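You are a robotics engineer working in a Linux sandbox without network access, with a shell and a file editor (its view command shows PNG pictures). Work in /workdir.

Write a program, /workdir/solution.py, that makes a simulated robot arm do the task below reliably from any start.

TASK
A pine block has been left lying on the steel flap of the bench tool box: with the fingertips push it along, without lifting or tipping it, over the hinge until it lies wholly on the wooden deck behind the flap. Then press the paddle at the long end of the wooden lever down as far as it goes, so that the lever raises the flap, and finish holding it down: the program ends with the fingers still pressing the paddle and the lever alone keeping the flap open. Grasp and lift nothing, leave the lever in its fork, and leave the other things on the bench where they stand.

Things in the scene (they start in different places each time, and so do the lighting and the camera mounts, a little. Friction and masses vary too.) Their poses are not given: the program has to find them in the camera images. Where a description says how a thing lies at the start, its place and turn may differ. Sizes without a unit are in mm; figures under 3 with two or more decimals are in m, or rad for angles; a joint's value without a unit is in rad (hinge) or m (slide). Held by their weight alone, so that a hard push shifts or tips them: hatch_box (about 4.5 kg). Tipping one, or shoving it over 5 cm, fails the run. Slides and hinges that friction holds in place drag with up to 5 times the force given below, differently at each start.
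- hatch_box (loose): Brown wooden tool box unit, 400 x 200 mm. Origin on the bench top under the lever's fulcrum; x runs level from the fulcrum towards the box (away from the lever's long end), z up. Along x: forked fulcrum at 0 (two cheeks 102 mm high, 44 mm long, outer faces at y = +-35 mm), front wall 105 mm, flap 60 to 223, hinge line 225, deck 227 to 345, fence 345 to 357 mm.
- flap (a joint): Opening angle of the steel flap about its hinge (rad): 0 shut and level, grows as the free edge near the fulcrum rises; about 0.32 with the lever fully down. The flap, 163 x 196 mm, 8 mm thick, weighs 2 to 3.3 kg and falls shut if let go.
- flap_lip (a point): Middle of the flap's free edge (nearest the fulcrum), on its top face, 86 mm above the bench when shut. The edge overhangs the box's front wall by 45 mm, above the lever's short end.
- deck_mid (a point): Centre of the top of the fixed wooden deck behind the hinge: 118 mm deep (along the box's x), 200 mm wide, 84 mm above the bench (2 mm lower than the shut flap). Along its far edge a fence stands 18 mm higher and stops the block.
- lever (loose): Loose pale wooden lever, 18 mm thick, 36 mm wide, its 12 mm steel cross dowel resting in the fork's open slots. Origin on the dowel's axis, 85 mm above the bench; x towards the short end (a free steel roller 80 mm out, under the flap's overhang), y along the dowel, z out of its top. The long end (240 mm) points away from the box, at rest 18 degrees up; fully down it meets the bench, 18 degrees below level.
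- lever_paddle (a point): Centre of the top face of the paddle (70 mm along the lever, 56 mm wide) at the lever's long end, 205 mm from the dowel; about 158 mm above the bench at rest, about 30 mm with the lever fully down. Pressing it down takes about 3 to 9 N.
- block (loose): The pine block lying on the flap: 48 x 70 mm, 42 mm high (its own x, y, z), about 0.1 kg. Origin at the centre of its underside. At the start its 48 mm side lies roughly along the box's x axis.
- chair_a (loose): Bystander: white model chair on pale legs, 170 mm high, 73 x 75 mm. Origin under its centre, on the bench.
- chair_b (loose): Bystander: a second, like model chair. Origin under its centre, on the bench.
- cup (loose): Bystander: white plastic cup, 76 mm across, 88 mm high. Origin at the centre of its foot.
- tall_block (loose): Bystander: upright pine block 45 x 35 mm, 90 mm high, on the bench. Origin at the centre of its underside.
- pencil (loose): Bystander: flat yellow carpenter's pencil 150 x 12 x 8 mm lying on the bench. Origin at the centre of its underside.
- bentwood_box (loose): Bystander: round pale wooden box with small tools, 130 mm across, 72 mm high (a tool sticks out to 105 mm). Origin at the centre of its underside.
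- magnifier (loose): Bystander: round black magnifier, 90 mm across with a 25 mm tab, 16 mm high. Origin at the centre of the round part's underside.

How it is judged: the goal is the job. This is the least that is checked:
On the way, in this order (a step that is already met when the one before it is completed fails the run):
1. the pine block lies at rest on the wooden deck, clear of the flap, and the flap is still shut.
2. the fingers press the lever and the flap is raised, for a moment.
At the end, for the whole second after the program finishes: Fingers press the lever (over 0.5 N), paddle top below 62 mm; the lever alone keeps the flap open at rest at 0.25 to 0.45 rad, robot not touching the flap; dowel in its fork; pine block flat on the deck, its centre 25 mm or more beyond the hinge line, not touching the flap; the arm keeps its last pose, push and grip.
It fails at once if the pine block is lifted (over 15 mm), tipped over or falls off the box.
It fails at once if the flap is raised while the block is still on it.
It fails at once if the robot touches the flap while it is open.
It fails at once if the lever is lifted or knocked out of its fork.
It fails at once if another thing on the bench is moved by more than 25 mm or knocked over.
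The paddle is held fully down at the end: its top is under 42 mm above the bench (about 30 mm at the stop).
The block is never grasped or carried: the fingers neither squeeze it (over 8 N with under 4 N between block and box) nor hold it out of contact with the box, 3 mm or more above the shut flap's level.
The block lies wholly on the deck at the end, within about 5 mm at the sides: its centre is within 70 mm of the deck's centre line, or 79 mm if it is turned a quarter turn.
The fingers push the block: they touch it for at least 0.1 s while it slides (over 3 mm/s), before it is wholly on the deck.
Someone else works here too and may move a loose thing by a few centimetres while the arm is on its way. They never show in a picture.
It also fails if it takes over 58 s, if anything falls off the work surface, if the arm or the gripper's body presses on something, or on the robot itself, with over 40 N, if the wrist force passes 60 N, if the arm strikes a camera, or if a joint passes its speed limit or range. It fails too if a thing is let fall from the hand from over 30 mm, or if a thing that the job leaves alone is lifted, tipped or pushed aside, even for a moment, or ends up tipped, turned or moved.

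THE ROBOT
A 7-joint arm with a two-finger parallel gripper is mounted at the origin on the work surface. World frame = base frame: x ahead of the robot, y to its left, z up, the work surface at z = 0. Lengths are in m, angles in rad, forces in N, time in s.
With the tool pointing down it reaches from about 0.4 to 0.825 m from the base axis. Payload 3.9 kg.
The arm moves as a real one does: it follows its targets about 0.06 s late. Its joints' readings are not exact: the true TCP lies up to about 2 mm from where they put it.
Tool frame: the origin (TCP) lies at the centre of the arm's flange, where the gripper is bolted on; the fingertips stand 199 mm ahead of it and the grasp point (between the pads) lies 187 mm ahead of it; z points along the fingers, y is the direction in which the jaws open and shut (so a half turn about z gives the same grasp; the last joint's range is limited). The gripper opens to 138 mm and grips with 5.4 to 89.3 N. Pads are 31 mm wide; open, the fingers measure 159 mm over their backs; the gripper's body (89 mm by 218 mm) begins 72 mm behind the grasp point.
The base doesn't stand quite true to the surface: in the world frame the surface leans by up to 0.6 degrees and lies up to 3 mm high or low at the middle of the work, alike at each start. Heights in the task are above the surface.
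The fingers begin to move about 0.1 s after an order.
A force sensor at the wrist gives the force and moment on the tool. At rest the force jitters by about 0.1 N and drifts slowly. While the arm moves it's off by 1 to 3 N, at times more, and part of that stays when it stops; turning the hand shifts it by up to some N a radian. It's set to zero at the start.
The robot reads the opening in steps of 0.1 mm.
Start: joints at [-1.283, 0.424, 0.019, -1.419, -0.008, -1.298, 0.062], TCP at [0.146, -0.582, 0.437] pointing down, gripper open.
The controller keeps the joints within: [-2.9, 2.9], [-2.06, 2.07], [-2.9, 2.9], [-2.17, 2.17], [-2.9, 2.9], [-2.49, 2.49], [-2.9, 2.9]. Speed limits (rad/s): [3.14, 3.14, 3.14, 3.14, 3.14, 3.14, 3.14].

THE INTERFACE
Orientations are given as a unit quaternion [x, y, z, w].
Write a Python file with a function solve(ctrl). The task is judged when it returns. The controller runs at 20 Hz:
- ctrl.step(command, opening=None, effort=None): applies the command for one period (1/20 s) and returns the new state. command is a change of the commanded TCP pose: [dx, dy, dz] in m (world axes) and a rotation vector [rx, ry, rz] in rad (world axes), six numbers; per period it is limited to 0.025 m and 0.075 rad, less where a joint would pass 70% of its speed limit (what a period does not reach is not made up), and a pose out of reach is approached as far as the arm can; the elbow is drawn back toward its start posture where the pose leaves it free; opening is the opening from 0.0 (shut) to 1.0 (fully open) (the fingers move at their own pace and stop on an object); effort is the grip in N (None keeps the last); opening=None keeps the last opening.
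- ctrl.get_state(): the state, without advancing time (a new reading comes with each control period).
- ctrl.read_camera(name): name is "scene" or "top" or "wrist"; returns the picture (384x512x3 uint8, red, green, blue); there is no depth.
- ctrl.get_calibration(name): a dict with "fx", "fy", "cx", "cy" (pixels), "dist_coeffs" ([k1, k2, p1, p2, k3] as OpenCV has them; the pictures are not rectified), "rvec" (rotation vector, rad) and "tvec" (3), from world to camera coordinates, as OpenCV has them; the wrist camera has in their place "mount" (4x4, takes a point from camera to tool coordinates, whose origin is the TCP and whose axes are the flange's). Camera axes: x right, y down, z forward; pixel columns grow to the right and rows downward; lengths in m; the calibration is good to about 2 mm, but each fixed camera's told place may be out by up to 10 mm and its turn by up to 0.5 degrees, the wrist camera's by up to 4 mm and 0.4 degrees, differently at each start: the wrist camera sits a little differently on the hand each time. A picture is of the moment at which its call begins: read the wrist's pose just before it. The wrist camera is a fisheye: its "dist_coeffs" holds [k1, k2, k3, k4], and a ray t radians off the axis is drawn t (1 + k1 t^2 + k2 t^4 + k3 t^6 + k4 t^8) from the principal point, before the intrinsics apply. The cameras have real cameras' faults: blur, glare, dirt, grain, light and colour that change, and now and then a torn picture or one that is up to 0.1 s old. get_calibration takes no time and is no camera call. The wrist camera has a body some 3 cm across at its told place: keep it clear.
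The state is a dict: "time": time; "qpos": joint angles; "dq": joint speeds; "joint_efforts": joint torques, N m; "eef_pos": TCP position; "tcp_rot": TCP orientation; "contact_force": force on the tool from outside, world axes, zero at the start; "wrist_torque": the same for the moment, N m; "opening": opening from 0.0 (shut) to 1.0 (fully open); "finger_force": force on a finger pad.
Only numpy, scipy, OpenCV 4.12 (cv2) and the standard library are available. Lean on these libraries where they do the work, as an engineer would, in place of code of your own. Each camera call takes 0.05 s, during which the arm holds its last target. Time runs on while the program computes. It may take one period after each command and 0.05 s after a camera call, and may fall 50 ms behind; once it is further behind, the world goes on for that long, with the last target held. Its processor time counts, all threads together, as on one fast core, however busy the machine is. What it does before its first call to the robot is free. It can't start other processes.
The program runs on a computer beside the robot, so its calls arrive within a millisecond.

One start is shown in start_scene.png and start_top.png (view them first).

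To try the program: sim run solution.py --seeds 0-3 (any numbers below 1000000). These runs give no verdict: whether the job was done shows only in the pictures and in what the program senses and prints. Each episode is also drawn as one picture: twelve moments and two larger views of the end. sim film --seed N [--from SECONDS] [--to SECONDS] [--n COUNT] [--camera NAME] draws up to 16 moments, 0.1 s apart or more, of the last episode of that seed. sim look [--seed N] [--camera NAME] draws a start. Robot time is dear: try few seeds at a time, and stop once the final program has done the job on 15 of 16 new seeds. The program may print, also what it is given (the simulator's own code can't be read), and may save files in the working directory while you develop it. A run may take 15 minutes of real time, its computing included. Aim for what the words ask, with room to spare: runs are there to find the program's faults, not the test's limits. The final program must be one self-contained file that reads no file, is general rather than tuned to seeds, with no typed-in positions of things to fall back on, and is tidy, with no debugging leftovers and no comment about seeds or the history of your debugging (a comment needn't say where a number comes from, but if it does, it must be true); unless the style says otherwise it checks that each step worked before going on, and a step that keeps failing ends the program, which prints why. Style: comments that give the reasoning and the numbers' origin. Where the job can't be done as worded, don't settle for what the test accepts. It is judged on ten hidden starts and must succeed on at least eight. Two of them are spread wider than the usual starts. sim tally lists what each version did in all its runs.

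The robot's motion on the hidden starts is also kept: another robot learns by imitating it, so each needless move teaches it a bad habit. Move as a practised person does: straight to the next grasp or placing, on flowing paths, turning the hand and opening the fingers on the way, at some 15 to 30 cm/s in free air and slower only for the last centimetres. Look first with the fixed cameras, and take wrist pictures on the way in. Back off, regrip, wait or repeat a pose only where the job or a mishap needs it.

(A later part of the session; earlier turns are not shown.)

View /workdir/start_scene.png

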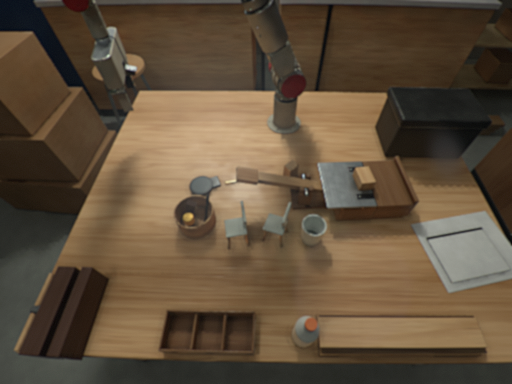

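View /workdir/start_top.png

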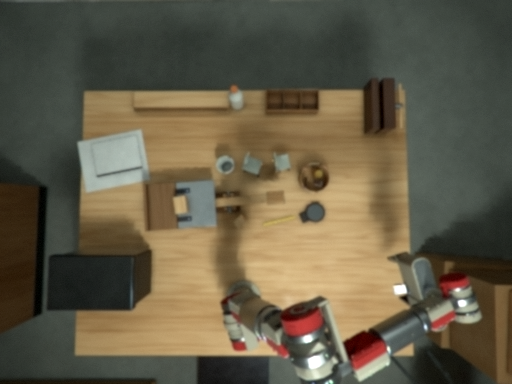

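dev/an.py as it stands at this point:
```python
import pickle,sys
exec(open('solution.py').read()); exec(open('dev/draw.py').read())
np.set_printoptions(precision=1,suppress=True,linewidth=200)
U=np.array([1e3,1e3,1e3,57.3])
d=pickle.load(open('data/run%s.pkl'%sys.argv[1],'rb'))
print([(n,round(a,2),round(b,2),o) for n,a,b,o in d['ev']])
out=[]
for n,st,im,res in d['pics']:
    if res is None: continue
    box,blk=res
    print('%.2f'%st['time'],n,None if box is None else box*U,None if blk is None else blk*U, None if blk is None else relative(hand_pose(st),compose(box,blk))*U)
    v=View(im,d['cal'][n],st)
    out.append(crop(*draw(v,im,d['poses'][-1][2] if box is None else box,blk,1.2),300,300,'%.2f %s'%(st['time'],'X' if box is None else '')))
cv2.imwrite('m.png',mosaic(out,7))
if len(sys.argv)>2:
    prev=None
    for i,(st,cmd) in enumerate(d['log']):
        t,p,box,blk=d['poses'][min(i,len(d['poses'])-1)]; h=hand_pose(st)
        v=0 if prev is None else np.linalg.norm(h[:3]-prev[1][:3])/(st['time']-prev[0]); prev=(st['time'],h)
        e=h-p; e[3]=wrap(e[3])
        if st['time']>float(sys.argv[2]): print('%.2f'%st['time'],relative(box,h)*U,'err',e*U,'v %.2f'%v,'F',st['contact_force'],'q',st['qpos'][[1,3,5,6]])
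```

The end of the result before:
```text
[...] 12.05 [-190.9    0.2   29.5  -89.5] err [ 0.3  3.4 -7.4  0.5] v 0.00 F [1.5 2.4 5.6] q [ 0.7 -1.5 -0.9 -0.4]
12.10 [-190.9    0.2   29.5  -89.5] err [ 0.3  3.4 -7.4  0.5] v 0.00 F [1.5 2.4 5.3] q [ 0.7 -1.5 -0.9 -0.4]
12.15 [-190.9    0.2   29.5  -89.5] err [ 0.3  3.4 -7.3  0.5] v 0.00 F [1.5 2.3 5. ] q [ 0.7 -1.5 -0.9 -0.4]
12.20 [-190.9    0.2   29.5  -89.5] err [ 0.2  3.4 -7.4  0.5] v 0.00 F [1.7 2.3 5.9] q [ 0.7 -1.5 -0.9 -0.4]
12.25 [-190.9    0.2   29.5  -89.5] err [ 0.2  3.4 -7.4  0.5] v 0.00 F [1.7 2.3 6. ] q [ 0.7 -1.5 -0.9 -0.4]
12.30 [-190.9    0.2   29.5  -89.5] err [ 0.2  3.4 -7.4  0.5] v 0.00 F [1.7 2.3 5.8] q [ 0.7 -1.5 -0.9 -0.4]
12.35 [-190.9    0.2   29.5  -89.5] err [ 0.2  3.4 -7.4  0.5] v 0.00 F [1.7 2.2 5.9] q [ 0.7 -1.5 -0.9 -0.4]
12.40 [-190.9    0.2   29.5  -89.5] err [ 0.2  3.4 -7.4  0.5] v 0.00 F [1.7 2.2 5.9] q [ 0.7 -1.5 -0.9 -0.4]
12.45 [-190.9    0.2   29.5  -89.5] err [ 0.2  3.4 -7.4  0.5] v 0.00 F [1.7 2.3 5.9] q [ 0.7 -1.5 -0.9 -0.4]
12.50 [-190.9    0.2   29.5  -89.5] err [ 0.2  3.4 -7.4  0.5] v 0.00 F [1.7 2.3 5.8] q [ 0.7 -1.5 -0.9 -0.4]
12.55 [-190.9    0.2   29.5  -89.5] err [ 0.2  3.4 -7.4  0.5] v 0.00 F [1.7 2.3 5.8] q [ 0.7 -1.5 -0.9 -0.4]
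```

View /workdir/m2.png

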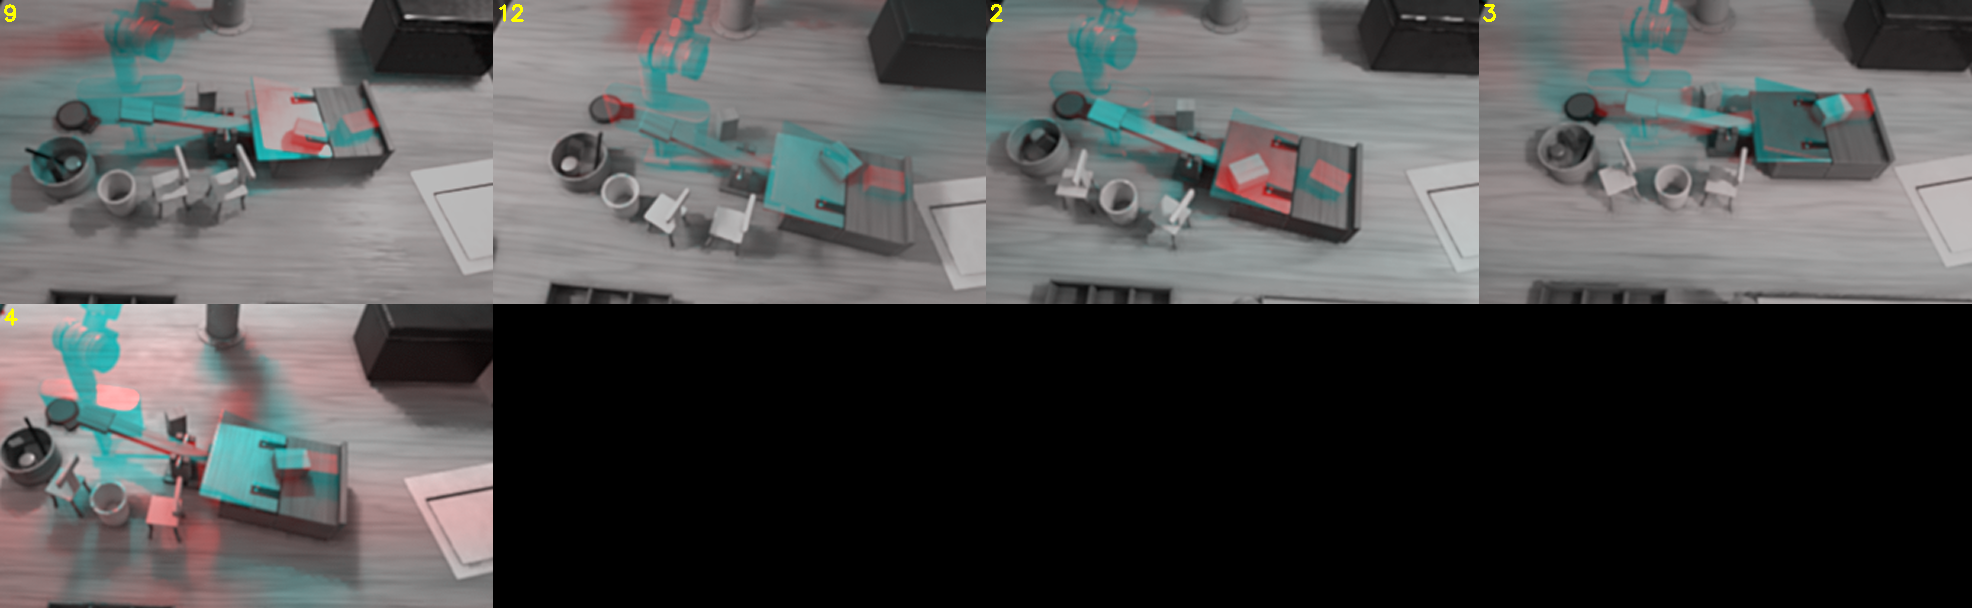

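```bash
cd /workdir; python3 dev/an.py 2 4.4 > o.txt; grep wrist o.txt | sed -n 9,22p; grep err o.txt | head -44 | cut -c1-120
```

View /workdir/m.png

```text
4.87 wrist [551.9 -75.6   3.   76.8] [123.8 -40.5  85.  -54. ] [ 55.2  -1.4 -13.2 -92.5]
5.12 wrist [551.3 -75.4   3.1  76.6] [125.6 -39.8  85.  -54. ] [ 48.2   0.9 -16.2 -88.5]
5.37 wrist [550.6 -76.3   3.   76.6] [138.8 -27.7  85.  -69. ] [ 48.6   3.3 -17.  -90.4]
5.62 wrist [549.8 -76.3   2.3  76.6] [156.2 -22.2  85.  -81. ] [ 48.3   3.3 -17.7 -89.5]
5.87 wrist [549.1 -76.4   2.4  76.8] [191.2 -15.3  85.  -87. ] [ 46.6   3.1 -17.4 -90.7]
6.12 wrist [548.5 -73.6   2.1  75.8] [205.9 -11.7  85.  -87. ] [ 47.3   8.1 -20.1 -89.1]
6.37 wrist [548.1 -76.4   2.3  76.7] [228.4 -15.3  85.  -87. ] [ 48.3  10.7 -18.4 -86.9]
6.62 wrist [547.1 -76.6   2.4  76.7] [268.3 -14.3  85.  -90. ] [ 47.4   7.3 -17.4 -90.8]
6.87 wrist [546.4 -77.    2.7  76.6] [278.8 -11.3  85.  -90. ] [ 46.3  14.5 -17.2 -90.2]
7.12 wrist [546.6 -77.    2.3  76.7] [280.8 -12.6  85.  -90. ] [ 48.7   8.4 -19.7 -90.6]
7.37 wrist [543.1 -81.8  16.4  75.8] [281.  -12.2  85.  -90. ] [ 63.1  11.2 -47.3 -89.5]
7.62 wrist [547.7 -77.1   1.6  76.8] [280.4 -12.7  85.  -90. ] [  99.6   24.9 -106.5  -80. ]
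7.87 wrist [547.4 -78.6   2.8  76.7] [279.4 -12.6  85.  -90. ] [ 133.9   71.7 -130.9  -66.3]
8.12 wrist [547.5 -79.3   3.1  76.6] [279.8 -11.4  85.  -90. ] [ 162.5  125.2 -135.2  -53.6]
4.47 [ 71.3 -82.9 110.4  38.9] err [-0.  -1.5  4.9 -0.1] v 0.12 F [-1.   1.4 -1.9] q [ 0.6 -1.5 -1.1 -1.8]
4.52 [ 75.  -83.  108.3  39.1] err [1.8 0.  5.  0. ] v 0.08 F [-0.8 -0.2  0.7] q [ 0.6 -1.5 -1.1 -1.8]
4.57 [ 78.4 -82.5 105.1  39.1] err [2.9 1.7 3.  0.1] v 0.09 F [ 1.6  1.8 -3.3] q [ 0.6 -1.5 -1.1 -1.8]
4.62 [ 79.  -81.2 103.4  39. ] err [ 2.5 -0.2  1.4 -0. ] v 0.05 F [-0.2 -0.3 -1.4] q [ 0.6 -1.5 -1.1 -1.8]
4.72 [ 79.1 -76.  101.3  38.9] err [-1.2 -1.6 -0.7 -0.1] v 0.06 F [-0.9  0.3 -1.5] q [ 0.6 -1.5 -1.1 -1.8]
4.77 [ 79.2 -75.5 100.5  38.8] err [-0.8 -3.2 -1.5 -0.3] v 0.02 F [ 0.1  0.2 -1. ] q [ 0.6 -1.5 -1.1 -1.8]
4.82 [ 79.5 -74.7  99.3  38.6] err [-0.7 -4.5 -2.7 -0.5] v 0.03 F [ 0.2  0.2 -1.6] q [ 0.6 -1.5 -1.1 -1.8]
4.87 [ 79.7 -73.7  98.2  38.5] err [-0.4 -6.6 -3.4 -0.6] v 0.03 F [-0.1 -0.1 -2.1] q [ 0.6 -1.5 -1.1 -1.8]
4.97 [ 81.3 -71.9  99.6  38.4] err [-0.  -7.2 -2.  -0.2] v 0.03 F [-0.7  0.1 -0.9] q [ 0.6 -1.6 -1.1 -1.8]
5.02 [ 82.8 -72.5 100.   37.9] err [ 2.9 -7.1 -1.6  0.7] v 0.03 F [-0.3 -0.5 -2.3] q [ 0.6 -1.6 -1.1 -1.8]
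5.07 [ 84.5 -70.8 101.   36.6] err [ 4.1 -6.2 -0.6  1.5] v 0.05 F [ 0.5 -0.2 -1.7] q [ 0.6 -1.6 -1.1 -1.8]
5.12 [ 86.3 -67.6 101.3  34.3] err [ 6.3 -6.2 -0.3  3.3] v 0.07 F [ 1.1 -0.5 -1.7] q [ 0.6 -1.6 -1.  -1.7]
5.22 [ 89.4 -58.7 101.9  30.3] err [ 3.  -3.9  0.3  3.3] v 0.10 F [-0.   0.2 -2.5] q [ 0.6 -1.6 -1.  -1.7]
5.27 [ 91.7 -57.5 101.6  27. ] err [ 5.4 -3.4  0.   2.8] v 0.05 F [ 1.9 -0.4 -1.1] q [ 0.5 -1.6 -1.  -1.6]
5.32 [ 92.6 -52.6 102.1  24.1] err [ 3.7 -3.8  0.5  2.7] v 0.10 F [-0.2 -0.  -2.1] q [ 0.5 -1.6 -1.  -1.6]
5.37 [ 93.9 -48.  102.   21.4] err [ 3.6 -6.2  0.4  3.9] v 0.10 F [-0.6  0.5 -1.7] q [ 0.5 -1.6 -1.  -1.5]
5.47 [ 98.1 -41.5 102.2  16.9] err [ 2.4 -6.4  0.6  3.6] v 0.08 F [-0.2 -0.2 -0.5] q [ 0.5 -1.6 -1.  -1.4]
5.52 [101.  -40.8 101.9  13.5] err [ 4.5 -8.2  0.3  2.6] v 0.06 F [ 0.6  0.4 -1.4] q [ 0.5 -1.6 -1.  -1.4]
5.57 [103.3 -36.3 102.2  10.8] err [  2.3 -10.    0.6   2. ] v 0.10 F [-1.  -0.  -1.1] q [ 0.5 -1.6 -1.  -1.3]
5.62 [108.8 -31.8 102.    8.6] err [  0.  -12.1   0.4   2.3] v 0.14 F [-1.4 -0.7 -1.6] q [ 0.5 -1.6 -1.  -1.3]
5.72 [123.  -27.  102.1   6.3] err [-0.7 -4.8  0.5  1.9] v 0.15 F [ 0.5 -0.6 -0.5] q [ 0.5 -1.6 -1.  -1.2]
5.77 [130.5 -25.  101.9   5.3] err [-1.  -2.1  0.3  1.6] v 0.16 F [ 0.1 -0.6 -0.6] q [ 0.5 -1.6 -1.  -1.2]
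5.82 [137.5 -22.3 101.9   4.5] err [-2.3  0.3  0.3  1.5] v 0.15 F [-0.1 -0.3 -1.9] q [ 0.5 -1.6 -1.  -1.2]
5.87 [144.7 -20.5 102.4   3.8] err [-4.   0.2  0.2  1.7] v 0.15 F [-0.6 -1.5 -0.9] q [ 0.5 -1.6 -1.  -1.2]
5.97 [155.9 -16.8 103.4   3.3] err [-5.9  4.5  1.2  1.8] v 0.12 F [-2.3  3.4 -1.5] q [ 0.5 -1.6 -1.  -1.1]
6.02 [156.9 -18.9 104.4   2.6] err [-4.5  0.1  2.2  1.3] v 0.05 F [-0.4 -0.4 -1.1] q [ 0.5 -1.6 -1.  -1.1]
6.07 [158.8 -20.6 104.9   1.9] err [-3.2 -3.4  2.7  0.8] v 0.05 F [-0.9 -0.6 -0.7] q [ 0.5 -1.6 -1.  -1.1]
6.12 [161.1 -22.4 104.9   1.3] err [-2.9 -9.   2.6  0.4] v 0.05 F [-1.2 -0.6 -1. ] q [ 0.5 -1.6 -1.  -1.1]
6.22 [167.2 -25.3 104.4   0.6] err [ -0.2 -11.    2.1  -0.1] v 0.07 F [-0.3 -0.1 -1.6] q [ 0.5 -1.6 -1.  -1.1]
6.27 [169.9 -24.9 104.4   0.3] err [ -1.  -13.1   2.1  -0.3] v 0.06 F [ 0.2 -2.5 -0.6] q [ 0.5 -1.6 -1.  -1.1]
6.32 [174.1 -24.5 103.7   0.1] err [ -1.5 -13.9   1.5  -0.4] v 0.09 F [-1.1 -0.9 -1. ] q [ 0.5 -1.6 -1.  -1.1]
6.37 [180.  -25.5 103.4  -0.1] err [ -1.6 -15.7   1.2  -0.4] v 0.11 F [-1.1 -0.8 -0.9] q [ 0.6 -1.6 -1.  -1.1]
6.47 [198.4 -24.8 102.7   0.5] err [ 0.3 -5.   0.5  0.2] v 0.18 F [ 0.3  0.9 -1.9] q [ 0.6 -1.6 -1.  -1. ]
6.52 [206.5 -23.8 102.8   0.5] err [ 0.1 -1.8  0.5  0.2] v 0.16 F [ 1.2 -3.3 -1. ] q [ 0.6 -1.5 -1.  -1. ]
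6.57 [214.2 -22.5 102.5   0.5] err [-0.6  1.2  0.2  0.2] v 0.16 F [-0.1  2.2 -1.8] q [ 0.6 -1.5 -1.  -1. ]
6.62 [220.7 -21.3 102.5   0.8] err [-2.3  0.4  0.3  0.5] v 0.13 F [-0.6 -0.9 -2.2] q [ 0.6 -1.5 -1.  -1. ]
6.72 [230.5 -20.3 102.2   0.9] err [-2.4  3.9 -0.1  0.7] v 0.10 F [ 0.6  1.7 -3.2] q [ 0.6 -1.5 -1.  -1. ]
6.77 [230.5 -22.2 102.7   0.5] err [-1.4  0.3  0.4  0.3] v 0.04 F [ 0.6 -0.1 -1. ] q [ 0.6 -1.5 -1.1 -1. ]
6.82 [231.  -23.8 102.5   0.3] err [-0.3 -2.3  0.2  0. ] v 0.03 F [ 0.7 -0.  -1.2] q [ 0.6 -1.5 -1.1 -1. ]
6.87 [231.9 -25.7 102.4   0.1] err [ 0.2 -5.1  0.2 -0.2] v 0.02 F [-0.1 -0.2 -0.9] q [ 0.6 -1.5 -1.1 -1. ]
6.97 [233.  -26.3 102.5  -0. ] err [ 1.5 -2.  -1.4 -0.2] v 0.01 F [ 0.4  0.2 -1.6] q [ 0.6 -1.5 -1.1 -1. ]
7.02 [232.8 -25.1 102.7   0.1] err [ 0.8  0.2 -3.5 -0.1] v 0.02 F [-0.1  0.  -0.8] q [ 0.6 -1.5 -1.1 -1. ]
7.07 [232.5 -23.5 102.5   0.3] err [-0.2  2.8 -7.1  0.1] v 0.03 F [ 0.2  0.4 -2.5] q [ 0.6 -1.5 -1.1 -1. ]
7.12 [232.2 -21.5 104.5   0.6] err [ -1.7   7.1 -13.2   0.5] v 0.06 F [ 1.2  0.7 -3.9] q [ 0.6 -1.5 -1.1 -1. ]
```

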